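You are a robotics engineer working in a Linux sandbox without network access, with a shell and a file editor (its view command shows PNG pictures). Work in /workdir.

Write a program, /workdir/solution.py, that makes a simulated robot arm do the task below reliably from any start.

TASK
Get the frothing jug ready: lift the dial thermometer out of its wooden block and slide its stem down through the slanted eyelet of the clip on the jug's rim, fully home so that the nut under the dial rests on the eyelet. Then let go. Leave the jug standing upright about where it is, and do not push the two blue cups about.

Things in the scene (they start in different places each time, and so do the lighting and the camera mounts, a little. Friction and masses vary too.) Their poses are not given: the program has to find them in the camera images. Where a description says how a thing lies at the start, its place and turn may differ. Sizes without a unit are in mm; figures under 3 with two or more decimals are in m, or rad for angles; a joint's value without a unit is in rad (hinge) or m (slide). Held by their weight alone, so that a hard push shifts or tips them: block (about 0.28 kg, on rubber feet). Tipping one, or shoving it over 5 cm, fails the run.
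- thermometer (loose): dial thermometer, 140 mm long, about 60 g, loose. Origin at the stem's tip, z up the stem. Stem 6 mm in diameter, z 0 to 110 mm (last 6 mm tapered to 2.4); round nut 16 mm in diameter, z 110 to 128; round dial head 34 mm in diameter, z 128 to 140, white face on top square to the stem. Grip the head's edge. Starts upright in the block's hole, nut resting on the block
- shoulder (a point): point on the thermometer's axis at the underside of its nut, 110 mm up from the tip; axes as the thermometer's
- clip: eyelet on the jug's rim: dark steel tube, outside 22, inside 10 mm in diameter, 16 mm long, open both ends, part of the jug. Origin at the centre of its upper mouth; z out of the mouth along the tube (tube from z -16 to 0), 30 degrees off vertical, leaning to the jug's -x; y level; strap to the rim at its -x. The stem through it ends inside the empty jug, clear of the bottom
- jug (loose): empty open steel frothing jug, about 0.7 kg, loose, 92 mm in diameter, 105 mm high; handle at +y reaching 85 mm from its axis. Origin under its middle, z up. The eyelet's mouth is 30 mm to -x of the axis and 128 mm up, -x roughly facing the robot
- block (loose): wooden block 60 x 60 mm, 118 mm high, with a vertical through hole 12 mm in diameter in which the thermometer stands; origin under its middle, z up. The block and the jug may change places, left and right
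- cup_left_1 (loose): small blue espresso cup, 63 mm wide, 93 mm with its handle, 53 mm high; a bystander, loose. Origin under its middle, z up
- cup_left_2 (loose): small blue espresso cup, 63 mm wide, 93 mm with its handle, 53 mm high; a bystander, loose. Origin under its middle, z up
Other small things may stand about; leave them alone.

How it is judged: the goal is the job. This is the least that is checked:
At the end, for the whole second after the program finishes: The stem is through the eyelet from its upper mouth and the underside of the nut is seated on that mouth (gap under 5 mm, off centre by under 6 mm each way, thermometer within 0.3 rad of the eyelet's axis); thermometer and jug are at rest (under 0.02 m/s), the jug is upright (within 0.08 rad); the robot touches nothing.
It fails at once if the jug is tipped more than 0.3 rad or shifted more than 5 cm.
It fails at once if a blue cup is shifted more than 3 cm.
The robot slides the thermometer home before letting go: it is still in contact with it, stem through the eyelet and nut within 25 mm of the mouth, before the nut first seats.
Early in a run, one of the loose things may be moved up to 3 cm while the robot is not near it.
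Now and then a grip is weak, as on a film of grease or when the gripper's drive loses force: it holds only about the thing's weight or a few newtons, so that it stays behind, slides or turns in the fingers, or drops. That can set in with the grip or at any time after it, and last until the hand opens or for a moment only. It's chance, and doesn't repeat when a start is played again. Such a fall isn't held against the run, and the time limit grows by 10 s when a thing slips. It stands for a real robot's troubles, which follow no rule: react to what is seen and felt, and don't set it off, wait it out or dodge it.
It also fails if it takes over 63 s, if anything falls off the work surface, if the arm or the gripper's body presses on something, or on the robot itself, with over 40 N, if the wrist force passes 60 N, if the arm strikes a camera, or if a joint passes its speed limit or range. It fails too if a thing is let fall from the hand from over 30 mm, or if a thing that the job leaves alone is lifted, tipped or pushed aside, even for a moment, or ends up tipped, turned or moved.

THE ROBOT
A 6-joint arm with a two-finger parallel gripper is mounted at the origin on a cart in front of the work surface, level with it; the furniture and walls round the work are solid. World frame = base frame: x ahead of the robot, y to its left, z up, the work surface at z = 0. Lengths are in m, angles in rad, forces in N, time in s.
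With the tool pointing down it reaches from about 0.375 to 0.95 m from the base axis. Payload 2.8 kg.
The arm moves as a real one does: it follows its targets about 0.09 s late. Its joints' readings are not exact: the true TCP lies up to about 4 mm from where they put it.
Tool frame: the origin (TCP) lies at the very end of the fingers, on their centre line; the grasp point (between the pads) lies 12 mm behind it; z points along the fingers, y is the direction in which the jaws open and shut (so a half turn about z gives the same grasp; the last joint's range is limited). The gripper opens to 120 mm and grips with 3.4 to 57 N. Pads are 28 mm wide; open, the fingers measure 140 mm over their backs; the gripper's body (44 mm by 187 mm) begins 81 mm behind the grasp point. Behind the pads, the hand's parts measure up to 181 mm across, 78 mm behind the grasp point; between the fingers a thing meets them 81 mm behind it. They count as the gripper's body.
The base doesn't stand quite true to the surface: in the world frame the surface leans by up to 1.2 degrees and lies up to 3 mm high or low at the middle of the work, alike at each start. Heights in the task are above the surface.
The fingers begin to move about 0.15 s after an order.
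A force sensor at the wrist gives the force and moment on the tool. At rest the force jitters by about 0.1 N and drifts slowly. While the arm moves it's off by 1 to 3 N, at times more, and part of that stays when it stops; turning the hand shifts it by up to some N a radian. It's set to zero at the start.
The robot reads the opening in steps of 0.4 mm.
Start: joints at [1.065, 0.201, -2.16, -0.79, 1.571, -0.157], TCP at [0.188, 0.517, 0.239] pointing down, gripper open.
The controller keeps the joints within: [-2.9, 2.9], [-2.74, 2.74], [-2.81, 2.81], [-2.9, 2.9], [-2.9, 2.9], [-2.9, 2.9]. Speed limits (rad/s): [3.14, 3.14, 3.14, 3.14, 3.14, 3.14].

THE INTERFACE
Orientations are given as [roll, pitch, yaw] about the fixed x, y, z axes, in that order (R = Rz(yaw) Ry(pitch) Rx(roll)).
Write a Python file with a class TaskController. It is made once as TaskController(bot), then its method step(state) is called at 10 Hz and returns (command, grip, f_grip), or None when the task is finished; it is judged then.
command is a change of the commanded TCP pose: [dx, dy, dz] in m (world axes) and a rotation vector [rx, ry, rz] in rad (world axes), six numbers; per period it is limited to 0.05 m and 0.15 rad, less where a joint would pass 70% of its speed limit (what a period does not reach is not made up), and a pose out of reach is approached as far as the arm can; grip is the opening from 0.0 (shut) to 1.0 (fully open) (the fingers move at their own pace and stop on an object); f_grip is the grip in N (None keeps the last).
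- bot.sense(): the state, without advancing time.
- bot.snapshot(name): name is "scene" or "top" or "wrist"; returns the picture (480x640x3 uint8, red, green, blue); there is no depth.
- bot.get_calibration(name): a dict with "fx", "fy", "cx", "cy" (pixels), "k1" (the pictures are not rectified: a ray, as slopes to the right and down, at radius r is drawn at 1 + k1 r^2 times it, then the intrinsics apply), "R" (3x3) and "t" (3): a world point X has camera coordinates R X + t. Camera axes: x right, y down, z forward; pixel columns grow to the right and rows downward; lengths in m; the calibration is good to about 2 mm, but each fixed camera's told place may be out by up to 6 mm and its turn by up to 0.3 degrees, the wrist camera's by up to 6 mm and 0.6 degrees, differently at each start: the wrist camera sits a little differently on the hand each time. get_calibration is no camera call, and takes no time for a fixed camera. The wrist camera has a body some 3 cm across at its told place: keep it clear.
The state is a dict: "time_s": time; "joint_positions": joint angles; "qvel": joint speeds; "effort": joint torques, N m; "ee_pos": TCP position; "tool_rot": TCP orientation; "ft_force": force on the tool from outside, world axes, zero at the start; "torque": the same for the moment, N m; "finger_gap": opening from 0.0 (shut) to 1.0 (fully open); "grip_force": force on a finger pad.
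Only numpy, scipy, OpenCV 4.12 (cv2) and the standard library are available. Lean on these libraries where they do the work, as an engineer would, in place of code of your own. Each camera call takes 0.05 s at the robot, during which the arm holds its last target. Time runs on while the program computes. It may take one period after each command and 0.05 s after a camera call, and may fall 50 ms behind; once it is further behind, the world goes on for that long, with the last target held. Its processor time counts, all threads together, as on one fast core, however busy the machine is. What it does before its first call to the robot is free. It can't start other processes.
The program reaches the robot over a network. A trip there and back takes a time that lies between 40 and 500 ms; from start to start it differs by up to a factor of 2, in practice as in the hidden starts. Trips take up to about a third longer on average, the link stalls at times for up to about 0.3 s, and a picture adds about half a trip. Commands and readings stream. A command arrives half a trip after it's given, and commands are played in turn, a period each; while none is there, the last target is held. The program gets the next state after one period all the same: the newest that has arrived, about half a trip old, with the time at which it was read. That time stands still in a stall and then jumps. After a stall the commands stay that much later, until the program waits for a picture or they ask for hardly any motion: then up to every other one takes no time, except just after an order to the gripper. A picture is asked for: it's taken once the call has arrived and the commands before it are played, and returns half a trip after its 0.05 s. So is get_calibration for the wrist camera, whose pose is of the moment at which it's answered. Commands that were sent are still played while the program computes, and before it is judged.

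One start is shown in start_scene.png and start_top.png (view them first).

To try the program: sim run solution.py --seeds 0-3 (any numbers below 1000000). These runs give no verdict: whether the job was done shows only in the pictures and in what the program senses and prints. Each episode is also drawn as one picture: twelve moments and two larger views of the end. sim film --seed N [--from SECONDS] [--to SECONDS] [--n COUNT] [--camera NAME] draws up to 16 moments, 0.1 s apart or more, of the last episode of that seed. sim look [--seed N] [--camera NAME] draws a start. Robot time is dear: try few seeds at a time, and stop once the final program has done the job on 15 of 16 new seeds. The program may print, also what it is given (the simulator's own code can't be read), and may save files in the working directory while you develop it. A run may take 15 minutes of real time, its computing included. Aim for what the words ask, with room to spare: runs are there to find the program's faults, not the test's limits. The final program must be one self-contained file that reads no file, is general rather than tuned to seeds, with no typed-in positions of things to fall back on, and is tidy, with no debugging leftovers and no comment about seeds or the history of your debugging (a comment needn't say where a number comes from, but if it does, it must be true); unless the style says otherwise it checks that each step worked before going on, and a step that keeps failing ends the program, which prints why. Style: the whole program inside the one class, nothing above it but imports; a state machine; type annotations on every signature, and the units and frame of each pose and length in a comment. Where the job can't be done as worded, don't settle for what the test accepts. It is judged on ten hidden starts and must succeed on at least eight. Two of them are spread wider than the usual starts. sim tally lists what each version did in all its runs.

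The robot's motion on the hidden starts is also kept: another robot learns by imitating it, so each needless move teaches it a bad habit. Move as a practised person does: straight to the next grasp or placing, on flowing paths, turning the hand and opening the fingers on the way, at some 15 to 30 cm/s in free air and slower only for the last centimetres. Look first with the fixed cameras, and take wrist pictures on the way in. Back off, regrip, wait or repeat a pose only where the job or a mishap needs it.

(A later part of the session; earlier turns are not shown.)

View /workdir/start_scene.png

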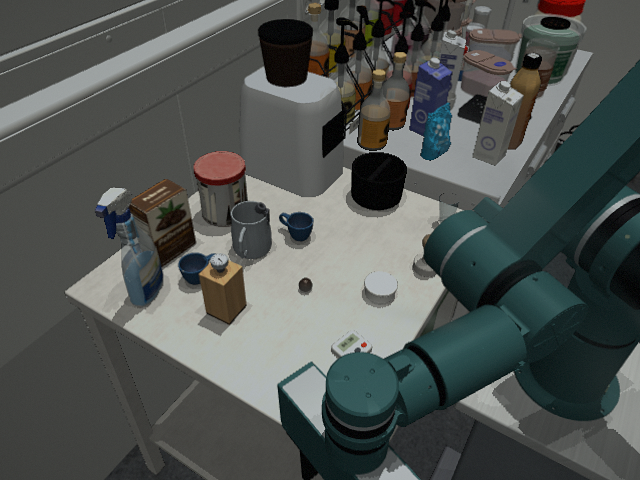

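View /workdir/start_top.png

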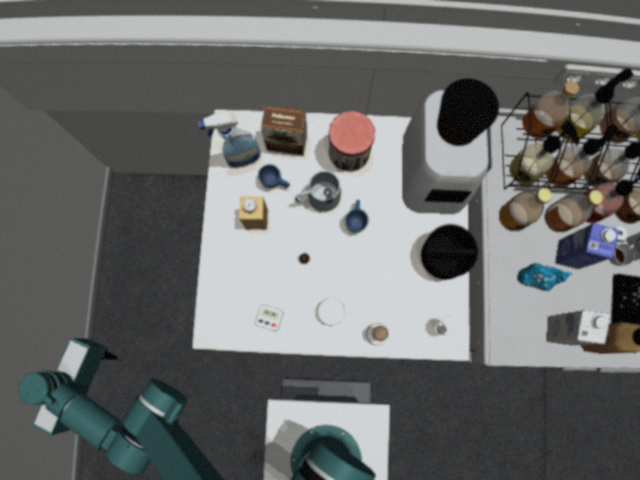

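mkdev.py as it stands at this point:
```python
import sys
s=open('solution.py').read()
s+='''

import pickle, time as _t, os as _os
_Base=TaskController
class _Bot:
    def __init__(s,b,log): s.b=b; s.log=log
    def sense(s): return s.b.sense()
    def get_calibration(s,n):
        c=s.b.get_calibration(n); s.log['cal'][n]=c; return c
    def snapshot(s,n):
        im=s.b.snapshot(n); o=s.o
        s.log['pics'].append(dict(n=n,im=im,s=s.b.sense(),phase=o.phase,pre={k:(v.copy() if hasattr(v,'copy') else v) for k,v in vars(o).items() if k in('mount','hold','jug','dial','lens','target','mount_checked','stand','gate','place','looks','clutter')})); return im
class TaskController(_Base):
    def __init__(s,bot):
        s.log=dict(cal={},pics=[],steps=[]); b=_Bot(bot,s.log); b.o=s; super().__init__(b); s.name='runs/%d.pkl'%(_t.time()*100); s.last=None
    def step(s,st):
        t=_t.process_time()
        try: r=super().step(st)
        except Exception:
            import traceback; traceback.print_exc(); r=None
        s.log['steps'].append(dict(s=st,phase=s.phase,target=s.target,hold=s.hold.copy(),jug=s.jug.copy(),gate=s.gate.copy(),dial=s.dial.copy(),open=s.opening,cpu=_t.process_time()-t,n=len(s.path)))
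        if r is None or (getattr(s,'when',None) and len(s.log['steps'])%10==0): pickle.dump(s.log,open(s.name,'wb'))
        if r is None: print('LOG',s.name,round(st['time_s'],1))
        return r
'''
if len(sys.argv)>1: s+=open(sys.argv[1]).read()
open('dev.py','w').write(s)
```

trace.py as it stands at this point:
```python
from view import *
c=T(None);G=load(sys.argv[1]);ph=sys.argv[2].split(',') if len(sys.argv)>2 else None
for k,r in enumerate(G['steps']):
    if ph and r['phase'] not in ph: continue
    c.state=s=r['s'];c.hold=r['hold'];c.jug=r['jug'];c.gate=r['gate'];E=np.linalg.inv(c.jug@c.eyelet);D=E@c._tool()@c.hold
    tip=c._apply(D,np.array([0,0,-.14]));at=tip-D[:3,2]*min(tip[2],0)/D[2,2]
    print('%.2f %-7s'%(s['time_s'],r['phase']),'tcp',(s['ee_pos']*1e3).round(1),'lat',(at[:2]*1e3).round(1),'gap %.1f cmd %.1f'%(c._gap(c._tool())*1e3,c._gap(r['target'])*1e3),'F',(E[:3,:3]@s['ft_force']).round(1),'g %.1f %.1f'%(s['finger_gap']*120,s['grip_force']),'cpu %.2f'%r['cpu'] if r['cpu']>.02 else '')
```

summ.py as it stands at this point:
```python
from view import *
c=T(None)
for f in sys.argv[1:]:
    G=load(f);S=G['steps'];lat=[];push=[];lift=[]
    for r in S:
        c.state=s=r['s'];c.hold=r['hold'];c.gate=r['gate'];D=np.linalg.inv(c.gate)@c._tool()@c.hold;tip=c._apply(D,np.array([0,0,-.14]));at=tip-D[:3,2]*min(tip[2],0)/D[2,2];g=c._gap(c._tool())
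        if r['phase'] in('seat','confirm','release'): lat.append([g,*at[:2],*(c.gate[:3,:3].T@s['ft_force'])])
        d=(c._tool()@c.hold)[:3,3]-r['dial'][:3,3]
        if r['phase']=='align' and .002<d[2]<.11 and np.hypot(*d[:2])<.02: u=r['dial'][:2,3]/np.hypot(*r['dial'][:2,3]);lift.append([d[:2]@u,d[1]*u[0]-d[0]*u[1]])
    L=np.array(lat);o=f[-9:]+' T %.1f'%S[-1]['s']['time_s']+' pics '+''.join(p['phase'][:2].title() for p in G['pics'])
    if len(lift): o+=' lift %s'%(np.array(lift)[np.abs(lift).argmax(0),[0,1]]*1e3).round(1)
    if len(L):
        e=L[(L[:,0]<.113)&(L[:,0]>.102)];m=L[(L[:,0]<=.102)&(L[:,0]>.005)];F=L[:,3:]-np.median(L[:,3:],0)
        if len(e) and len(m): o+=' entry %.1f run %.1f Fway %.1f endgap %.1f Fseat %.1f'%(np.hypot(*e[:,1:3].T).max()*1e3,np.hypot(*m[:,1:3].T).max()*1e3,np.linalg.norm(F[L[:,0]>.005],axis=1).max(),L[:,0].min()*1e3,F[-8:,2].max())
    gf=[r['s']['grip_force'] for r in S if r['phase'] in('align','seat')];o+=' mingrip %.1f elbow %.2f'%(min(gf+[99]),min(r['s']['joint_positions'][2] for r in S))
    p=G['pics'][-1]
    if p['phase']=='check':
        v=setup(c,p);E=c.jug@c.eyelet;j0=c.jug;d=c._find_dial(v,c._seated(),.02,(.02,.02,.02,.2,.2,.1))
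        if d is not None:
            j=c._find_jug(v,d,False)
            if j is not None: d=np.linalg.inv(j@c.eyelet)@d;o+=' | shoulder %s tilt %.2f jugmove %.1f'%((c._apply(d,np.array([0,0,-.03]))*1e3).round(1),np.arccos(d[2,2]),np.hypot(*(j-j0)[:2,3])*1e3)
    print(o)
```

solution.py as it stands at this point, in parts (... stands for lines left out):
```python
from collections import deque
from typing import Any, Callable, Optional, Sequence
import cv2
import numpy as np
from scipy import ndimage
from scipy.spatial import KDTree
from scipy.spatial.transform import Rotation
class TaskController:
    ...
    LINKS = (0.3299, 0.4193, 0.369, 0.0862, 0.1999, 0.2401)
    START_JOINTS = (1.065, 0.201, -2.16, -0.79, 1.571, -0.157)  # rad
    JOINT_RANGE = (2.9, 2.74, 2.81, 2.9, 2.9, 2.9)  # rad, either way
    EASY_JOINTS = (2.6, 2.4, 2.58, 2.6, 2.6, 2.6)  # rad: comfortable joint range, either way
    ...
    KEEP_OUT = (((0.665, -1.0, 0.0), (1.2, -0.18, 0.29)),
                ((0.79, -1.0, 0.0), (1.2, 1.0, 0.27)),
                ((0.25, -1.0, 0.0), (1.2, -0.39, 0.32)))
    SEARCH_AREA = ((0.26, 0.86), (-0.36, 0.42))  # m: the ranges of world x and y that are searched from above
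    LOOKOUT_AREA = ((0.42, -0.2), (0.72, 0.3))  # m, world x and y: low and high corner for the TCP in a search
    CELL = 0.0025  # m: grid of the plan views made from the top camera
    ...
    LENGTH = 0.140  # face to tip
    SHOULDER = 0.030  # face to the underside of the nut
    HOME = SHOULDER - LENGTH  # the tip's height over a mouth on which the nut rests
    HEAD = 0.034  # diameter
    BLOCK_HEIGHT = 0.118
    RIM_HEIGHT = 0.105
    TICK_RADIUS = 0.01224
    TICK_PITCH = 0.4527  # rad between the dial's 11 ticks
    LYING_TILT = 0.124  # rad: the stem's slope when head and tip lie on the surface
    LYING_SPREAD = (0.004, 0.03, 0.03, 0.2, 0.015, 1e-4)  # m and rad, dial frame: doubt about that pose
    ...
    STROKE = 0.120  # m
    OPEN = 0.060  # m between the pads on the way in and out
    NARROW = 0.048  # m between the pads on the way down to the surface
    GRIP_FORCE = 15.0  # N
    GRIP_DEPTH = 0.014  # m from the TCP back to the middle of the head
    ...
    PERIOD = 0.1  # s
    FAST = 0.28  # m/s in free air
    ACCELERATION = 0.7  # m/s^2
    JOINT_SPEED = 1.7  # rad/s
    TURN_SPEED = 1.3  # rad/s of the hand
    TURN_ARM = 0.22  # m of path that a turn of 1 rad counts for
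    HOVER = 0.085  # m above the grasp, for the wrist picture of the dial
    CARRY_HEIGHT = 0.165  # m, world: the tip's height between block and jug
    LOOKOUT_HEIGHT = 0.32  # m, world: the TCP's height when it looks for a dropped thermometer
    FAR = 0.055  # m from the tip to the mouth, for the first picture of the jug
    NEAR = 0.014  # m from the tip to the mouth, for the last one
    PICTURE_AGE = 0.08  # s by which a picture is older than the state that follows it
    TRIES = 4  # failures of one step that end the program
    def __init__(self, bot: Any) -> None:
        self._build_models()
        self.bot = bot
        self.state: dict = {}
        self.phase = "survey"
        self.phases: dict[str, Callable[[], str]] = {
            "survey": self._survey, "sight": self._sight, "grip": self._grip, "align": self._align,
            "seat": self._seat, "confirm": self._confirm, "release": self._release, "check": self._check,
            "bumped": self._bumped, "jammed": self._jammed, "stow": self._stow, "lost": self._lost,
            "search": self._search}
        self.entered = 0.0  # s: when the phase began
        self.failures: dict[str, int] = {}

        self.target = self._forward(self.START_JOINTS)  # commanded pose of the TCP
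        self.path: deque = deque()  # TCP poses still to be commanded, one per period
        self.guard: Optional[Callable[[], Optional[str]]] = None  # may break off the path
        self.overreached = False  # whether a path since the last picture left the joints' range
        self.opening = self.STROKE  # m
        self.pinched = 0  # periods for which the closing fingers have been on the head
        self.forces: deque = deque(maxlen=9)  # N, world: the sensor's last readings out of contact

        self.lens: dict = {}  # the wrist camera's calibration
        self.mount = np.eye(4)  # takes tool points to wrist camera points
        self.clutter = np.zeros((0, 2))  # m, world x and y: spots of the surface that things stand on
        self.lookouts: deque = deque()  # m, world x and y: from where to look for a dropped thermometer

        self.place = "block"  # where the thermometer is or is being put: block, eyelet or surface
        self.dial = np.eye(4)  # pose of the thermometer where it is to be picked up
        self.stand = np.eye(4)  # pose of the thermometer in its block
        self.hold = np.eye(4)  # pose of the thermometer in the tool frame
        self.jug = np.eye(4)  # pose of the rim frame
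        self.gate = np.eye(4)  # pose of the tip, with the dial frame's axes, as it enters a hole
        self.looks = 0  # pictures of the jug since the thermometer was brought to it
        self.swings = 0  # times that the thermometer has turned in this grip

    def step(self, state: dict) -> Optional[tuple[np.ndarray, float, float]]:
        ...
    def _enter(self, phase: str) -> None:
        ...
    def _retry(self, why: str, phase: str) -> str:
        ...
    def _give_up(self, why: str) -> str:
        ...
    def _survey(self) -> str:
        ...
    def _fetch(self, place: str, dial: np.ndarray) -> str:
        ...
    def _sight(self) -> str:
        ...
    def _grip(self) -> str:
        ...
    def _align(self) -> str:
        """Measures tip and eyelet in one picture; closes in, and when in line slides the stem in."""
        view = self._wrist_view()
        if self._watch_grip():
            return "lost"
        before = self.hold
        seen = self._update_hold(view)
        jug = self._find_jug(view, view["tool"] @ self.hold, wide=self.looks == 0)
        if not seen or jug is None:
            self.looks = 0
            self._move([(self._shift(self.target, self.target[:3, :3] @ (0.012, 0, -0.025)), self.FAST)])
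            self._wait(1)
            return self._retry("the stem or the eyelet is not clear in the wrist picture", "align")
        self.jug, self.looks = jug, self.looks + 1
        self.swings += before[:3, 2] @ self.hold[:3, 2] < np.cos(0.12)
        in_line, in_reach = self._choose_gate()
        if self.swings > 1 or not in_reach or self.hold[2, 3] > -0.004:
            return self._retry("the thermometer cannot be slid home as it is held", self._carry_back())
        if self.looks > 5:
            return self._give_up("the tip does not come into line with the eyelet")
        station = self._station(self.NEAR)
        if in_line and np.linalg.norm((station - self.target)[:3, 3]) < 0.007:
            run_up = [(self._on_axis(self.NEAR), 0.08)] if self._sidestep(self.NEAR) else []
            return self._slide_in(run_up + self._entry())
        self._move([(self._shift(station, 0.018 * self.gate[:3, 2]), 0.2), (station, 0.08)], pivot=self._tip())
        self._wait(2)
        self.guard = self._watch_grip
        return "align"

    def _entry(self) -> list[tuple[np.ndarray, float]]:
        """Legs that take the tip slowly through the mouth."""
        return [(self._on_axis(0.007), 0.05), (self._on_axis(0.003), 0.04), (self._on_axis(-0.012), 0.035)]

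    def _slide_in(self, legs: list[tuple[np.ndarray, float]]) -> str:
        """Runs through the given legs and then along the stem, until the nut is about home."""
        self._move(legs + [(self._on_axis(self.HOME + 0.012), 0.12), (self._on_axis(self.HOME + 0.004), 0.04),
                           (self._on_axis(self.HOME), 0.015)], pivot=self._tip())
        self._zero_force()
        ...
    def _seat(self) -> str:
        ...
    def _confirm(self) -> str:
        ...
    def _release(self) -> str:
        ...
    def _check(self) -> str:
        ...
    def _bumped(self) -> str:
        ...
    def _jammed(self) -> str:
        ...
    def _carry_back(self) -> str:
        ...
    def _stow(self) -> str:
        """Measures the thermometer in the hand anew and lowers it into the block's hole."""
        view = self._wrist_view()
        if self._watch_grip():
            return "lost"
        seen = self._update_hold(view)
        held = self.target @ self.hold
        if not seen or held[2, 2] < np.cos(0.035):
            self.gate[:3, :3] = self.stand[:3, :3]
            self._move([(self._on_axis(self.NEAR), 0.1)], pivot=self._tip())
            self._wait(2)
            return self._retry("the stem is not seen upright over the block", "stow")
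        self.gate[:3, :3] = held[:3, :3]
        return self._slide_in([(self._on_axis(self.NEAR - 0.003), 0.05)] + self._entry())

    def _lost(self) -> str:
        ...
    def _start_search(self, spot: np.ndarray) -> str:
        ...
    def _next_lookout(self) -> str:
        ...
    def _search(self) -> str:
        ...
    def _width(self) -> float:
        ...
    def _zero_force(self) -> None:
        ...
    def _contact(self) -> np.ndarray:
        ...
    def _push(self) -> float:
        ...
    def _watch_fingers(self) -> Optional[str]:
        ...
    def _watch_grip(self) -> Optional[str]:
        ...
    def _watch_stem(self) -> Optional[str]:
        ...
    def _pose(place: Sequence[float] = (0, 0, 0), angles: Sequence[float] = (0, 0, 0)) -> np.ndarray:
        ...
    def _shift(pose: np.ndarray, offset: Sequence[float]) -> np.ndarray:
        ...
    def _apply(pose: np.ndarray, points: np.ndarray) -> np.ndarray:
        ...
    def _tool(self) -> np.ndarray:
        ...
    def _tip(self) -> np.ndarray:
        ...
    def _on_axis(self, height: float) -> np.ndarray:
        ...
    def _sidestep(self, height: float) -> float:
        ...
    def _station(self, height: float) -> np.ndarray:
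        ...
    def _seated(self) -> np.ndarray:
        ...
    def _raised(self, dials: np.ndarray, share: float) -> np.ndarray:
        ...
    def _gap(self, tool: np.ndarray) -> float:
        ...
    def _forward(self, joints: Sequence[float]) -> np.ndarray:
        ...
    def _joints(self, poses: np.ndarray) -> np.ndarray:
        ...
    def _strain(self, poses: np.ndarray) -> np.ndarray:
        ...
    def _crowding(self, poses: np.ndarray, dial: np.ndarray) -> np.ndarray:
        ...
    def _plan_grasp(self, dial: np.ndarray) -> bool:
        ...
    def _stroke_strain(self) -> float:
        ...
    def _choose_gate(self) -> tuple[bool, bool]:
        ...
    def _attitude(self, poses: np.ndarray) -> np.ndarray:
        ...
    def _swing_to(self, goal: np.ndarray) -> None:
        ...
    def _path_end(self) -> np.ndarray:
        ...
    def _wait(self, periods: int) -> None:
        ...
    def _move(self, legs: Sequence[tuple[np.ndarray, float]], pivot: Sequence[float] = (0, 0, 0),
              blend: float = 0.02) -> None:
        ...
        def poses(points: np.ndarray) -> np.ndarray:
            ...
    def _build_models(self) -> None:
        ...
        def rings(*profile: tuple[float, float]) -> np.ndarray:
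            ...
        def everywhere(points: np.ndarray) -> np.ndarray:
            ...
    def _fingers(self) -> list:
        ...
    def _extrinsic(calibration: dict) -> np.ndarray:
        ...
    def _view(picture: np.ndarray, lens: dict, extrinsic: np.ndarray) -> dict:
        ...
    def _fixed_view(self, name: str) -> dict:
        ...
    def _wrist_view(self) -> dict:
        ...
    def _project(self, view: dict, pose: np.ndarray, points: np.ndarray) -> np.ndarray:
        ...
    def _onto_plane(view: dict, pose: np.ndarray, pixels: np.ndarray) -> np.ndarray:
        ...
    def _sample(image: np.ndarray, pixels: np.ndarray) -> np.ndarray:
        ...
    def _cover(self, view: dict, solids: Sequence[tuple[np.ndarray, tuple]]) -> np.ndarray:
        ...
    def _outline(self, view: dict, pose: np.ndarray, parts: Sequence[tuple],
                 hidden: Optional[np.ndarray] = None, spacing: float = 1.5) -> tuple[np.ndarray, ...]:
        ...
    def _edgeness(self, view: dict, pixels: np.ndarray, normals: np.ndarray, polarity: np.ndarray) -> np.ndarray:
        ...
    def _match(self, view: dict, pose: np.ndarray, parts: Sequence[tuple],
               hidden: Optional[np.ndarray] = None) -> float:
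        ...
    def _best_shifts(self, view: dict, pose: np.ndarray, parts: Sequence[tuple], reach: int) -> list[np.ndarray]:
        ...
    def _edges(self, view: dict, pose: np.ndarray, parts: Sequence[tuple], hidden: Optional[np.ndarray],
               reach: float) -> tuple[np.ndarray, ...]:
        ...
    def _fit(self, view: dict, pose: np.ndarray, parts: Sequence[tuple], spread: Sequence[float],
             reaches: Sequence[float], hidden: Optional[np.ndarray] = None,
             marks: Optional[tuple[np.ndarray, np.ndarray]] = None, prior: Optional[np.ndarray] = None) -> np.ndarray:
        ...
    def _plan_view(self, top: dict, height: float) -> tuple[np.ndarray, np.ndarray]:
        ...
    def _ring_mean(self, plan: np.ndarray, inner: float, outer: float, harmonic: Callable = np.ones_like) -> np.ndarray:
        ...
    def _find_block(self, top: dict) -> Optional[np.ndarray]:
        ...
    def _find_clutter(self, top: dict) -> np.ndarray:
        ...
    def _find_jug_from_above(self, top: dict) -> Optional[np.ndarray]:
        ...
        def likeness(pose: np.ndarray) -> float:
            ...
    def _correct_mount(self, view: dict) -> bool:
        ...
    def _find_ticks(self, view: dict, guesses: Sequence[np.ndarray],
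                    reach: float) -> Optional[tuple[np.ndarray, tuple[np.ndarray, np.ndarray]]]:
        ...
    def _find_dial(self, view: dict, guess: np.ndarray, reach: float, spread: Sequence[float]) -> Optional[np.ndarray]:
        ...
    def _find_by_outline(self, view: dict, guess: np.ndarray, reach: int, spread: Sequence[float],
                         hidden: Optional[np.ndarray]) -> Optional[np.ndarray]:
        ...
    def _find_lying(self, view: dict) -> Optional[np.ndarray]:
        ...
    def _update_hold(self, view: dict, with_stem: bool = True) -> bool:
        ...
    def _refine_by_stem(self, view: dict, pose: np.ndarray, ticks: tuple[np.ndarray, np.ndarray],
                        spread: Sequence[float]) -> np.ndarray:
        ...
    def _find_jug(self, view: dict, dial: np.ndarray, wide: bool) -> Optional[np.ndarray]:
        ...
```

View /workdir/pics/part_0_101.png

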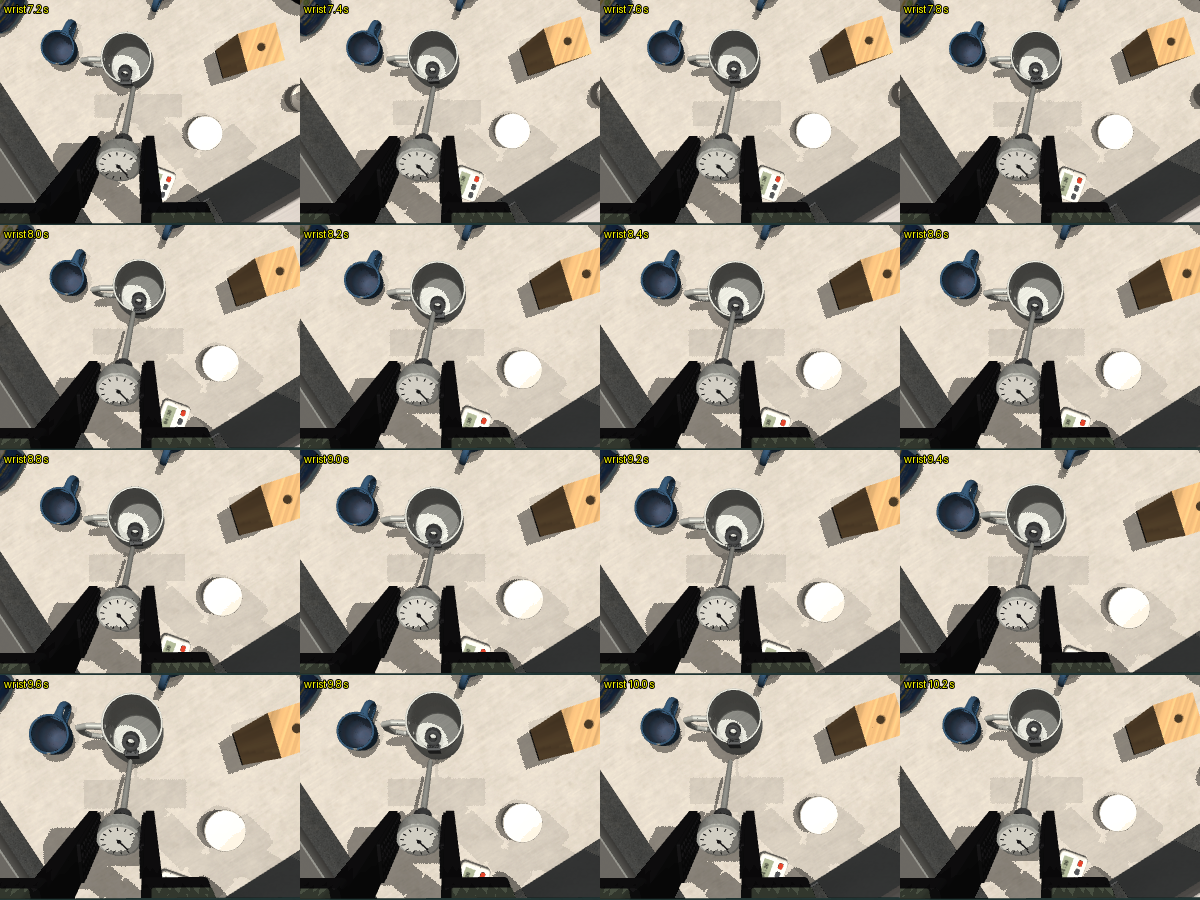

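```bash
cd /workdir && mv runs/* old/; python3 mkdev.py && sim run dev.py --seeds 101 && python3 summ.py runs/* && python3 view.py runs/*; cat view.py; python3 trace.py runs/* | sed -n '20,75p'
```

```text
seed 101: ran (13.1 s, 0.13 s of it while the program computed)
  peaks (forces smoothed over 0.04 s; joint_speed as a share of its limit): {'wrist_N': 4.67, 'joint_speed': 0.34}
  printed:
    The thermometer rests in the eyelet.
    LOG runs/179921748064.pkl 11.6
seed 101 drawn, picture: /workdir/pics/film_36_101.png
1 run
48064.pkl T 11.6 pics SuSuSiAlAlCoCh lift [-3.7  0.8] entry 0.7 run 4.5 Fway 2.7 endgap 0.0 Fseat 4.4 mingrip 15.0 elbow -2.36 | shoulder [-1.9 -0.6  0. ] tilt 0.02 jugmove 1.2
runs/179921748064.pkl
3.8 sight (array([481.8111, -76.5486, 146.7651]), array([-0.6889, -4.0486, -1.2349]))
7.4 align hold True [ -2.4  -0.6 -19.6] [-0.2694 -0.0133] tip [ 35.3   1.3 115.3] jug True [582.7 110.7 103.6] [ -0.2  -1.3 -31.2] rel [-0.2 -3.  56.7] m 0.93 0.95
8.4 align hold True [ -2.5  -0.6 -19.4] [-0.2689 -0.0126] tip [ 35.2   1.1 115.4] jug True [582.5 110.6 103.8] [ -0.1  -1.1 -31. ] rel [ 0.7  1.5 13.9] m 0.96 0.87
10.6 confirm hold True [ -2.5  -0.6 -19.4] [-0.269  -0.0128] tip [ 35.2   1.2 115.4] jug False [582.5 110.6 103.8] [ -0.1  -1.1 -31. ] rel [  -0.6   -2.6 -109.8] m 0.61 0.26
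11.8 check 
from util import *
import sys
from solution import TaskController as T
def load(f): return pickle.load(open(f,'rb'))
def setup(c,p):
    for k,v in p['pre'].items(): setattr(c,k,v.copy() if hasattr(v,'copy') else v)
    c.state=p['s'];c.bot=type('B',(),dict(snapshot=lambda s,n:p['im'],sense=lambda s:p['s']))();return c._wrist_view()
def draw(c,v,items,ctr,w=60,sz=380):
    z=sz/2/w;u=np.clip(np.array(ctr).astype(int)-w,0,[640-2*w,480-2*w]);im=v['picture'][u[1]:u[1]+2*w,u[0]:u[0]+2*w,::-1]
    im=cv2.resize(cv2.convertScaleAbs(im,alpha=200/np.percentile(im,97)),(sz,sz),interpolation=cv2.INTER_CUBIC)
    for pose,parts,col in items:
        if pose is None: continue
        for q in c._project(v,pose,c._outline(v,pose,parts,None,5/z*1.5)[0]): cv2.circle(im,tuple(((q-u+.5)*z).astype(int)),1,col,-1)
    return im
O=np.zeros((1,3));RED=(0,0,255);GR=(0,255,0)
if __name__=='__main__':
    tiles=[];c=T(None)
    for f in sys.argv[1:]:
        G=load(f);print(f)
        for p in G['pics']:
            if p['n']!='wrist' or p['phase']=='survey':continue
            v=setup(c,p);ph=p['phase'];print('%.1f'%p['s']['time_s'],ph,end=' ')
            if ph=='sight':
                d=c._find_by_outline(v,c.dial,40,c.LYING_SPREAD,c._cover(v,[])) if c.place=='surface' else c._find_dial(v,c.dial,.06,(.05,.05,.004,.015,.015,.1))
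                print(None if d is None else (d[:3,3]*1e3,(d-c.dial)[:3,3]*1e3));im=draw(c,v,[(d,c.body,RED)],(290,200),190)
            elif ph=='search':
                d=c._find_lying(v);print(None if d is None else (d[:3,3],d[:3,2],[round(c._match(v,d,[q],c._cover(v,[])),2) for q in c.body]));im=draw(c,v,[(d,c.body,RED)],(320,240) if d is None else c._project(v,d,O)[0],240)
            elif ph in('align','stow','confirm'):
                h=c._update_hold(v,ph!='confirm');d=v['tool']@c.hold;j0=c.jug;j=c._find_jug(v,d,c.looks==0) if ph=='align' else None
                if j is not None:c.jug=j
                print('hold',h,(c.hold[:3,3]*1e3).round(1),c.hold[:2,2],'tip',(c._tip()*1e3).round(1),'jug',j is not None,(c.jug[:3,3]*1e3).round(1),Ro.from_matrix(c.jug[:3,:3]).as_euler('xyz',degrees=True).round(1),'rel',(c._apply(np.linalg.inv(c.jug@c.eyelet)@c._tool(),c._tip())*1e3).round(1),'m %.2f %.2f'%(c._match(v,c.jug,c.jug_round[:1]),c._match(v,c.jug,c.jug_fittings)))
                im=draw(c,v,[(d,c.body,RED),(j,c.jug_round+c.jug_fittings,GR)],(290,200),190)
            else: print();im=draw(c,v,[(c._seated(),[c.head],RED),(c.jug,c.jug_round[:1],GR)],(290,200),190)
            cv2.putText(im,'%s %s %.1f'%(f[-9:-4],ph,p['s']['time_s']),(4,16),0,.55,(0,255,255),2);tiles.append(im)
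    tiles+=[tiles[0]*0]*(-len(tiles)%5);cv2.imwrite('d/a.png',np.vstack([np.hstack(tiles[i:i+5]) for i in range(0,len(tiles),5)]))
2.32 sight   tcp [392.3 200.4 223.5] lat [-155.8  -14.6] gap 157.5 cmd 129.7 F [ 0.7 -0.9 -0.8] g 59.9 0.0 
2.42 sight   tcp [399.8 177.2 221.6] lat [-140.6  -31.7] gap 146.2 cmd 119.2 F [2.  0.4 0. ] g 59.9 0.0 
2.52 sight   tcp [407.4 154.1 220.9] lat [-124.7  -48.4] gap 136.0 cmd 108.8 F [ 0.2  0.8 -1.2] g 59.9 0.0 
2.62 sight   tcp [416.5 131.1 222. ] lat [-106.5  -63.7] gap 126.8 cmd 98.5 F [2.9 1.2 0.1] g 59.9 0.0 
2.72 sight   tcp [423.7 107.6 221.1] lat [-91.  -80.8] gap 116.5 cmd 88.1 F [1.3 1.8 1.2] g 59.9 0.0 
2.82 sight   tcp [430.8  84.  220.2] lat [-75.7 -97.9] gap 106.2 cmd 77.8 F [-0.   0.9  0.6] g 59.9 0.0 
2.92 sight   tcp [437.8  60.4 219.3] lat [ -60.4 -115. ] gap 95.9 cmd 67.4 F [ 1.8 -0.5 -0.6] g 59.9 0.0 
3.02 sight   tcp [444.9  36.7 218.4] lat [ -40.9 -132.3] gap 85.6 cmd 57.1 F [ 2.2 -0.7 -0.7] g 59.9 0.0 
3.12 sight   tcp [451.9  13.1 217.5] lat [ -20.5 -149.4] gap 75.3 cmd 48.3 F [ 0.   2.  -1.2] g 59.9 0.0 
3.22 sight   tcp [458.9 -10.5 216.6] lat [   0.1 -166.3] gap 65.0 cmd 41.9 F [ 1.3 -1.7 -0.1] g 59.9 0.0 
3.32 sight   tcp [465.5 -32.8 215.7] lat [  19.6 -182.1] gap 55.3 cmd 38.6 F [ 0.9  0.4 -1.9] g 59.9 0.0 
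3.42 sight   tcp [470.7 -50.9 215. ] lat [  35.5 -195. ] gap 47.4 cmd 36.8 F [ 1.1  0.5 -1.3] g 59.9 0.0 
3.52 sight   tcp [474.5 -62.8 214.4] lat [  46.3 -203.2] gap 41.9 cmd 36.8 F [ 2.9 -0.1 -1.6] g 59.9 0.0 
3.62 grip    tcp [477.1 -69.2 214. ] lat [  52.6 -207.2] gap 38.7 cmd 33.8 F [ 1.9  0.2 -0.4] g 59.9 0.0 cpu 0.07
3.88 grip    tcp [478.7 -71.5 213.5] lat [  55.4 -208.4] gap 37.0 cmd 24.6 F [ 1.4  0.7 -0. ] g 59.9 0.0 
3.97 grip    tcp [478.5 -71.5 212.2] lat [  55.  -208.5] gap 35.9 cmd 9.5 F [0.7 0.8 0.4] g 59.9 0.0 
3.97 grip    tcp [478.5 -71.5 212.2] lat [  55.  -208.5] gap 35.9 cmd -6.9 F [0.7 0.8 0.4] g 59.9 0.0 
4.17 grip    tcp [478.6 -72.9 199.6] lat [  55.9 -209.7] gap 24.5 cmd -19.8 F [ 0.6  0.4 -2. ] g 59.9 0.0 
4.28 grip    tcp [482.8 -74.8 195. ] lat [  61.8 -208.8] gap 18.4 cmd -28.9 F [3.  1.1 0.7] g 59.9 0.0 
4.38 grip    tcp [480.4 -75.3 176. ] lat [  59.5 -210.6] gap 2.8 cmd -35.7 F [ 1.9 -0.1  0.4] g 59.9 0.0 
4.47 grip    tcp [479.4 -75.8 158.1] lat [  58.7 -211.5] gap -12.4 cmd -38.7 F [ 1.3 -0.  -1.4] g 59.9 0.0 
4.58 grip    tcp [479.2 -75.8 144.8] lat [  58.6 -211.6] gap -23.9 cmd -38.7 F [0.7 0.4 0.1] g 59.9 0.0 
4.67 grip    tcp [479.5 -75.9 135.5] lat [  59.  -211.6] gap -32.2 cmd -38.7 F [ 1.9  0.7 -0.5] g 59.9 0.0 
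4.78 grip    tcp [478.9 -75.7 129.2] lat [  58.3 -211.8] gap -37.3 cmd -38.7 F [ 1.1  0.2 -0.8] g 59.9 0.0 
4.88 grip    tcp [478.8 -75.7 127.4] lat [  58.2 -211.8] gap -38.8 cmd -38.7 F [ 1.2  0.5 -0.4] g 59.9 0.0 
4.97 grip    tcp [479.4 -75.9 127.7] lat [  58.7 -211.6] gap -38.8 cmd -38.7 F [ 1.8  0.8 -0.4] g 48.4 0.0 
5.08 align   tcp [479.  -75.8 127.5] lat [  58.4 -211.8] gap -38.8 cmd -36.0 F [ 1.5  0.7 -0.6] g 33.3 15.0 cpu 0.02
5.17 align   tcp [479.  -75.8 127.5] lat [  58.3 -211.8] gap -38.8 cmd -27.8 F [2.1 0.6 0.1] g 33.3 15.0 
5.28 align   tcp [479.  -75.8 127.5] lat [  58.3 -211.8] gap -38.8 cmd -13.4 F [ 2.3  0.7 -0.3] g 33.3 15.0 
5.38 align   tcp [474.6 -74.2 129.6] lat [  53.4 -212.8] gap -34.9 cmd 3.8 F [-0.8  0.5 -3.2] g 33.3 15.0 
5.47 align   tcp [476.6 -75.  143.3] lat [  55.7 -212.4] gap -24.0 cmd 21.0 F [ 1.5 -0.2 -3.5] g 33.3 15.0 
5.58 align   tcp [477.8 -75.4 161.9] lat [  56.9 -212.1] gap -8.5 cmd 38.3 F [ 0.9  0.8 -2.7] g 33.3 15.0 
5.67 align   tcp [478.3 -75.5 182. ] lat [  57.4 -211.9] gap 8.6 cmd 55.5 F [ 0.1  1.9 -2.3] g 33.3 15.0 
5.78 align   tcp [478.4 -75.5 201.8] lat [  57.3 -211.9] gap 25.8 cmd 72.8 F [ 1.9  2.7 -1.7] g 33.3 15.0 
5.88 align   tcp [478.5 -75.5 221.5] lat [  57.2 -211.8] gap 42.8 cmd 89.5 F [ 1.7  1.5 -1.8] g 33.3 15.0 
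5.97 align   tcp [478.6 -75.5 241.3] lat [  57.1 -211.8] gap 59.9 cmd 101.6 F [-0.1 -1.   0.1] g 33.3 15.0 
6.08 align   tcp [478.8 -75.6 260.4] lat [  58.2 -211.8] gap 76.5 cmd 110.0 F [ 0.6 -0.4  0.7] g 33.3 15.0 
6.17 align   tcp [479.4 -69.2 275.4] lat [  57.7 -205.6] gap 91.2 cmd 118.2 F [0.8 0.6 0.4] g 33.3 15.0 
6.28 align   tcp [480.2 -54.2 284.6] lat [  58.8 -191.6] gap 103.3 cmd 126.1 F [0.4 4.1 1.7] g 33.3 15.0 
6.38 align   tcp [478.  -31.3 284.7] lat [  51.2 -172.8] gap 111.0 cmd 133.6 F [ 1.5  1.6 -0.3] g 33.3 15.0 
6.47 align   tcp [477.   -5.6 284.6] lat [  44.3 -150.9] gap 119.0 cmd 140.7 F [ 2.   1.  -2.7] g 33.3 15.0 
6.58 align   tcp [476.6  21.9 284.4] lat [  37.2 -127.2] gap 126.9 cmd 147.5 F [ 1.5  0.  -1.2] g 33.3 15.0 
6.67 align   tcp [476.4  48.6 283.7] lat [  30.7 -105. ] gap 134.2 cmd 153.8 F [ 2.6  0.5 -0.8] g 33.3 15.0 
6.78 align   tcp [476.3  75.5 284.6] lat [ 25.3 -82.9] gap 142.8 cmd 158.9 F [ 1.7  1.3 -1.4] g 33.3 15.0 
6.88 align   tcp [477.7 102.9 285.7] lat [ 21.2 -59.7] gap 151.0 cmd 162.3 F [ 2.2 -0.4  0.8] g 33.3 15.0 
6.97 align   tcp [477.8 129.  283.6] lat [ 14. -39.] gap 156.5 cmd 164.0 F [ 2.4  1.3 -2.2] g 33.3 15.0 
7.08 align   tcp [478.4 150.4 281.8] lat [  8.2 -21.9] gap 160.8 cmd 165.0 F [ 2.7  0.9 -2.3] g 33.3 15.0 
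7.17 align   tcp [478.1 164.3 279.7] lat [  3.5 -11.5] gap 163.0 cmd 165.0 F [1.6 0.  0.1] g 33.3 15.0 
7.28 align   tcp [477.7 171.5 278.1] lat [ 1.6 -5.9] gap 166.5 cmd 165.0 F [ 1.8  0.7 -0.3] g 33.3 15.0 cpu 0.25
7.59 align   tcp [478.6 176.5 277.6] lat [ 0.9 -1.3] gap 167.2 cmd 156.6 F [ 1.9  0.2 -0.4] g 33.3 15.0 
7.69 align   tcp [479.9 176.9 277.1] lat [ 1.6 -0.1] gap 166.3 cmd 143.4 F [ 1.6  0.4 -0.6] g 33.3 15.0 
7.79 align   tcp [483.1 177.8 273.5] lat [2.  2.8] gap 162.1 cmd 133.7 F [ 2.5 -0.2 -0.1] g 33.3 15.0 
7.89 align   tcp [489.3 176.4 265.6] lat [3.5 5. ] gap 152.3 cmd 126.8 F [ 2.5 -0.4 -1. ] g 33.3 15.0 
7.99 align   tcp [494.6 173.4 255.7] lat [3.6 5. ] gap 140.8 cmd 124.0 F [ 1.4  0.7 -0.2] g 33.3 15.0 
8.09 align   tcp [497.7 170.7 247.8] lat [2.8 4.2] gap 131.8 cmd 124.0 F [ 1.3  1.1 -1.2] g 33.3 15.0 
8.19 align   tcp [498.5 168.4 242.3] lat [1.2 2.5] gap 126.1 cmd 124.0 F [ 2.3 -0.1 -1.2] g 33.3 15.0
```

```bash
cd /workdir && cp pics/part_0_101.png d/bad101.png && sim film --seed 101 --from 7.2 --to 10.2 --n 16 --camera wrist && ls -t pics | head -3 && python3 - <<'E'
import cv2,numpy as np,glob,os
new=max(glob.glob('pics/part_*_101.png'),key=os.path.getmtime)
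rows=[]
for f in ('d/bad101.png',new):
    im=cv2.imread(f);t=[im[225*(i//4):225*(i//4+1),300*(i%4):300*(i%4+1)][30:190,95:165] for i in (1,2,5,6,7,8,9,10,11,13)]
    rows.append(cv2.resize(np.hstack(t),None,fx=2.8,fy=2.8,interpolation=cv2.INTER_CUBIC))
cv2.imwrite('d/b.png',np.vstack(rows))
E
```

View /workdir/d/b.png

View /workdir/d/a.png

```text
picture: /workdir/pics/part_1_101.png
part_1_101.png
film_36_101.png
part_0_101.png
```

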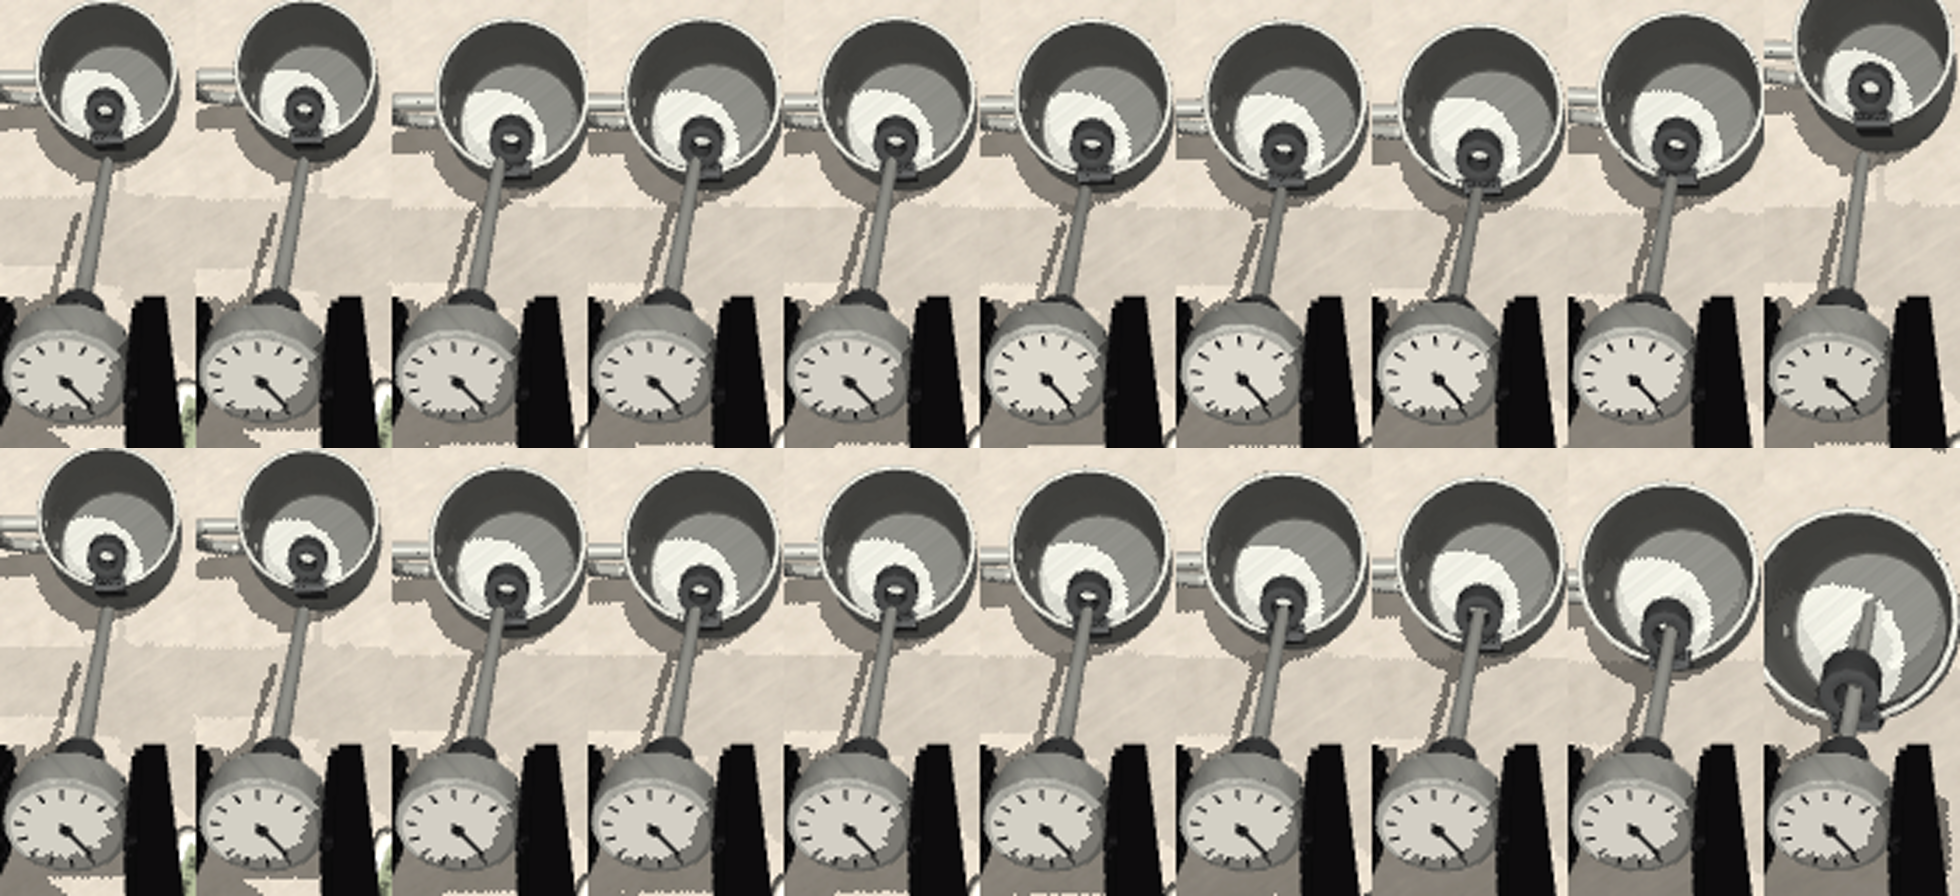

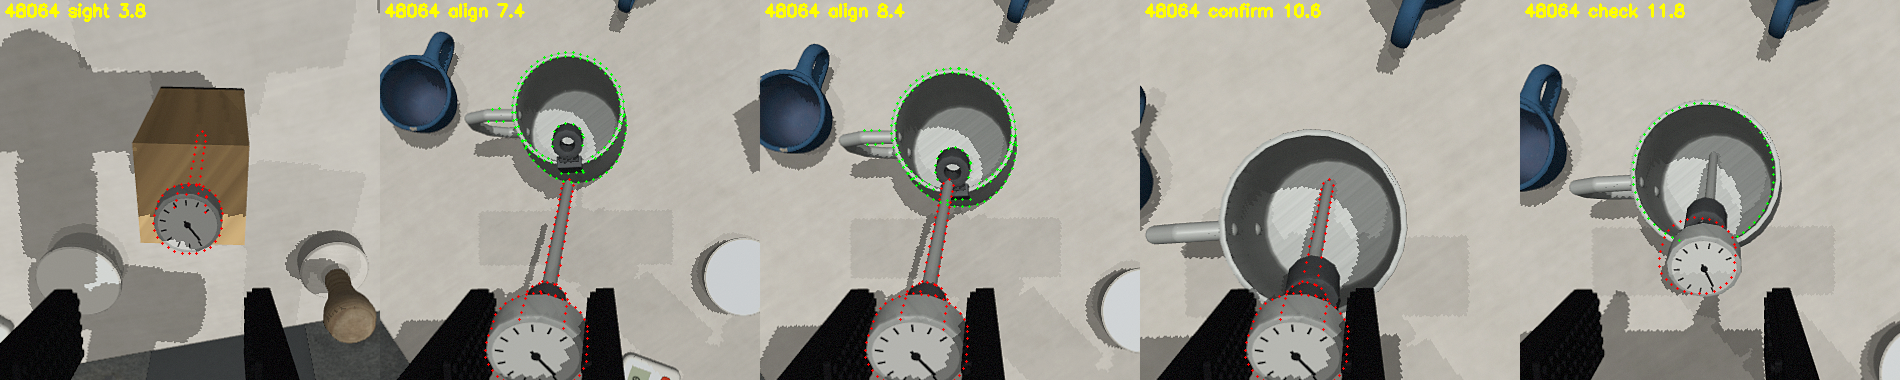

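```bash
cd /workdir && cat > tn.py <<'E'
from view import *
import glob
c=T(None);R=[]
for f in sorted(glob.glob('old/*.pkl')+glob.glob('runs/*.pkl')):
    try:G=load(f)
    except Exception: continue
    for p in G.get('pics',[]):
        if p['phase']!='align' or 'place' not in p['pre']: continue
        v=setup(c,p)
        if not c._update_hold(v): continue
        t=c._tip();h=c.hold
        ok=c._update_hold(v,False);d=h[:3,:3].T@(c._tip()-t)*1e3;R.append(d)
        if np.linalg.norm(d)>2 or not ok: print(f,p['s']['time_s'],ok,d.round(1),h[0,2].round(2))
R=np.array(R);print(len(R),R.mean(0),R.std(0),np.abs(R).max(0))
E
python3 tn.py
```

```text
old/179921664549.pkl 19.6083 True [ 3.7 -0.5 -0.4] -0.87
old/179921664549.pkl 21.0917 True [ 3.9 -0.5 -0.5] -0.89
old/179921664549.pkl 26.5333 True [ 8.2 -0.9 -1. ] -0.92
old/179921687754.pkl 18.5333 True [ 1.4 -0.2  1.9] -0.66
old/179921710319.pkl 8.9083 True [1.7 1.  0.4] -0.27
36 [ 0.5257 -0.0068  0.0018] [1.674  0.4894 0.4014] [8.214  1.134  1.9084]
```

```bash
cd /workdir && python3 - <<'E'
s=open('solution.py').read()
def rep(a,b):
    global s
    assert s.count(a)==1,(s.count(a),a)
    s=s.replace(a,b)
rep('''            "seat": self._seat, "confirm": self._confirm, "release": self._release, "check": self._check,
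            "bumped": self._bumped, "jammed": self._jammed, "stow": self._stow, "lost": self._lost,
            "search": self._search}''','''            "slide": self._slide, "seat": self._seat, "confirm": self._confirm, "release": self._release,
            "check": self._check, "bumped": self._bumped, "jammed": self._jammed, "stow": self._stow,
            "lost": self._lost, "search": self._search}''')
rep('closes in, and when in line slides the stem in."""','closes in, and when in line puts the tip in."""')
rep('''            run_up = [(self._on_axis(self.NEAR), 0.08)] if self._sidestep(self.NEAR) else []
            return self._slide_in(run_up + self._entry())
''','''            return self._put_tip_in([(self._on_axis(self.NEAR), 0.08)] if self._sidestep(self.NEAR) else [])
''')
rep('''    def _entry(self) -> list[tuple[np.ndarray, float]]:
        """Legs that take the tip slowly through the mouth."""
        return [(self._on_axis(0.007), 0.05), (self._on_axis(0.003), 0.04), (self._on_axis(-0.012), 0.035)]
''','''    def _put_tip_in(self, legs: list[tuple[np.ndarray, float]]) -> str:
        """Runs through the given legs and then takes the tapered tip slowly through the mouth."""
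        self._move(legs + [(self._on_axis(0.007), 0.05), (self._on_axis(0.003), 0.04), (self._on_axis(-0.007), 0.035)],
                   pivot=self._tip())
        self._zero_force()
        self.guard = self._watch_stem
        return "slide"

    def _slide(self) -> str:
        """Slides the stem on if the tip is in: the thermometer has not turned and the jug has not given way."""
        view = self._wrist_view()
        if alarm := self._watch_stem():
            return alarm
        aimed, tip = self.hold, self._tip()
        self._update_hold(view, with_stem=False)
        slip, self.hold = np.linalg.norm(self._tip() - tip), aimed
        jug = self._find_jug(view, view["tool"] @ self.hold, wide=False) if self.place == "eyelet" else None
        if slip > 0.008 or (jug is not None and np.hypot(*(jug - self.jug)[:2, 3]) > 0.006):
            return "jammed"
        return self._slide_in([])
''')
rep('''        return self._slide_in([(self._on_axis(self.NEAR - 0.003), 0.05)] + self._entry())''','''        return self._put_tip_in([(self._on_axis(self.NEAR - 0.003), 0.05)])''')
open('solution.py','w').write(s)
E
awk 'length>120{print FILENAME": "FNR}' solution.py; python3 -m pyflakes solution.py
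sed -i "s/in('seat','confirm','release')/in('slide','seat','confirm','release')/; s/in('align','seat')/in('align','slide','seat')/" summ.py
sed -i "s/ph in('align','stow','confirm')/ph in('align','slide','stow','confirm')/; s/ph!='confirm')/ph not in('confirm','slide'))/; s/c._find_jug(v,d,c.looks==0) if ph=='align'/c._find_jug(v,d,c.looks==0) if ph in('align','slide')/" view.py
cat > inj3.py <<'E'

_Dev=TaskController
class TaskController(_Dev):
    """Test harness: the first run gets a brief low grip force just after the last aiming picture."""
    n=0;when=None
    def __init__(s,bot):
        super().__init__(bot)
        try: _os.mkdir('d/lock0'); s.mode='weak'
        except FileExistsError: s.mode=None
        print('MODE',s.mode)
    def _align(s):
        r=super()._align()
        if s.mode and r=='slide' and not s.failures:   # pretend that the aim was 18 mm off, as after a swing
            a=s.hold; s.hold=a@s._pose(angles=(0,-0.13,0)); s.path.clear(); s.gate[:3,:3]=(s.target@s.hold)[:3,:3]; r=s._put_tip_in([(s._on_axis(s.NEAR),.08)])
        return r
E
mv runs/* old/; rm -rf d/lock*; python3 mkdev.py inj3.py && sim run dev.py --seeds 101,15,106 && python3 summ.py runs/* && python3 view.py runs/*; sim tally | tail -2
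```

```text
seed 101: ran (16.12 s, 0.12 s of it while the program computed)
  peaks (forces smoothed over 0.04 s; joint_speed as a share of its limit): {'wrist_N': 5.06, 'joint_speed': 0.28}
  printed:
    MODE weak
    5.7 s: the thermometer is not firmly in the hand.
    The thermometer rests in the eyelet.
    LOG runs/179921768162.pkl 14.6
seed 15: ran (12.87 s, 0.05 s of it while the program computed)
  peaks (forces smoothed over 0.04 s; joint_speed as a share of its limit): {'wrist_N': 6.26, 'joint_speed': 0.32}
  printed:
    MODE None
    The thermometer rests in the eyelet.
    LOG runs/179921768207.pkl 11.4
seed 106: ran (14.65 s, 0.12 s of it while the program computed)
  peaks (forces smoothed over 0.04 s; joint_speed as a share of its limit): {'wrist_N': 6.96, 'joint_speed': 0.3}
  printed:
    MODE None
    The thermometer rests in the eyelet.
    LOG runs/179921768163.pkl 13.1
seed 15 drawn, picture: /workdir/pics/film_39_15.png
seed 101 drawn, picture: /workdir/pics/film_39_101.png
seed 106 drawn, picture: /workdir/pics/film_39_106.png
3 run
68162.pkl T 14.6 pics SuSuSiSiAlAlSlCoCh lift [-2.4  0.4] entry 0.3 run 4.6 Fway 2.1 endgap 0.3 Fseat 5.3 mingrip 0.0 elbow -2.37 | shoulder [-1.5  0.2  0.4] tilt 0.00 jugmove 1.0
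68163.pkl T 13.1 pics SuSuSiAlAlSlCoCh lift [-2.1  0.5] entry 1.3 run 3.7 Fway 3.7 endgap -0.1 Fseat 6.8 mingrip 15.0 elbow -2.45 | shoulder [-2.1  0.2 -0.1] tilt 0.01 jugmove 0.6
68207.pkl T 11.4 pics SuSuSiAlAlSlCoCh lift [-3.9  0.5] entry 0.2 run 3.5 Fway 2.5 endgap -0.5 Fseat 6.5 mingrip 15.0 elbow -2.65 | shoulder [-2.5 -0.8 -0.4] tilt 0.01 jugmove 0.8
runs/179921768162.pkl
3.8 sight (array([481.7282, -76.4923, 146.655 ]), array([-0.7718, -3.9923, -1.345 ]))
6.5 sight (array([481.7196, -75.2035, 146.8083]), array([-0.0087,  1.2887,  0.1533]))
10.2 align hold True [ -2.5  -0.5 -19. ] [-0.271  -0.0014] tip [ 35.4  -0.3 115.7] jug True [583.2 110.5 104. ] [ -0.2  -1.3 -31.1] rel [ 0.1  1.5 57.4] m 0.93 0.95
11.2 align hold True [ -2.6  -0.5 -18.9] [-0.2692 -0.0005] tip [ 35.1  -0.4 115.9] jug True [582.5 110.6 103.7] [ -0.1  -1.1 -31.1] rel [ 0.6  1.1 13.8] m 0.95 0.87
12.0 slide hold True [ -2.5  -0.5 -19. ] [-0.2693  0.0016] tip [ 35.2  -0.7 115.9] jug True [583.5 110.6 103.6] [ -0.   -1.1 -31. ] rel [-0.7 -0.6 -6.5] m 0.96 0.84
13.6 confirm hold True [ -2.4  -0.5 -19.3] [-0.2698 -0.0019] tip [ 35.4  -0.2 115.5] jug False [582.5 110.6 103.7] [ -0.1  -1.1 -31.1] rel [  -0.1   -1.3 -109.6] m 0.75 0.27
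14.8 check 
runs/179921768163.pkl
4.2 sight (array([602.9956, -86.4747, 148.1018]), array([2.9956, 1.0253, 0.1018]))
8.4 align hold True [ -2.1  -0.1 -19.9] [-0.1879 -0.0026] tip [ 24.2   0.2 117.6] jug True [514.4 231.  103.6] [  0.3  -1.6 -22.3] rel [-2.2 -7.3 60. ] m 0.96 0.91
9.5 align hold True [ -2.2  -0.1 -19.8] [-0.1888 -0.0023] tip [ 24.2   0.2 117.7] jug True [513.2 230.7 102.3] [  0.2  -1.3 -22.3] rel [ 2.8  2.5 14.8] m 0.95 0.89
10.2 slide hold True [ -2.2  -0.1 -19.9] [-0.1905  0.0015] tip [ 24.5  -0.3 117.6] jug True [514.4 230.5 102. ] [  0.3  -1.4 -22.2] rel [-0.5 -0.3 -6.2] m 0.96 0.86
12.1 confirm hold True [ -2.   -0.1 -20.2] [-0.1863 -0.0027] tip [ 24.1   0.3 117.4] jug False [513.2 230.7 102.3] [  0.2  -1.3 -22.3] rel [  -0.1   -1.7 -110.1] m 0.80 0.45
13.3 check 
runs/179921768207.pkl
2.9 sight (array([551.6248, 199.8194, 145.4393]), array([ 1.6248, -5.1806, -2.5607]))
7.0 align hold True [ -3.2  -0.3 -18.9] [-0.5042 -0.0094] tip [ 67.4   1.  102. ] jug True [ 440.2 -101.   103. ] [ -0.6  -0.5 -13.2] rel [32.1  4.  56.9] m 0.98 0.76
8.0 align hold True [ -3.3  -0.4 -18.7] [-0.5022 -0.0092] tip [ 67.    0.9 102.3] jug True [ 441.1 -100.9  103.8] [ -0.5  -0.7 -13.5] rel [-0.3 -2.  14.2] m 0.98 0.68
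8.7 slide hold True [ -3.1  -0.2 -19.2] [-0.5048 -0.0111] tip [ 67.6   1.3 101.6] jug True [ 441.9 -100.8  103.2] [ -0.6  -0.5 -13.5] rel [ 0.1 -0.7 -5.8] m 0.98 0.70
10.4 confirm hold True [ -3.   -0.2 -19.4] [-0.5047 -0.0102] tip [ 67.7   1.2 101.5] jug False [ 441.1 -100.9  103.8] [ -0.5  -0.7 -13.5] rel [   0.8    0.7 -110.4] m 0.43 0.39
11.6 check 
version 11, dev.py: 3 runs, on seeds 15,101,106; peak wrist force 7 N, highest fall 0 mm, largest shift of a thing to be left alone 3 mm
The program as it stands hasn't run.
```

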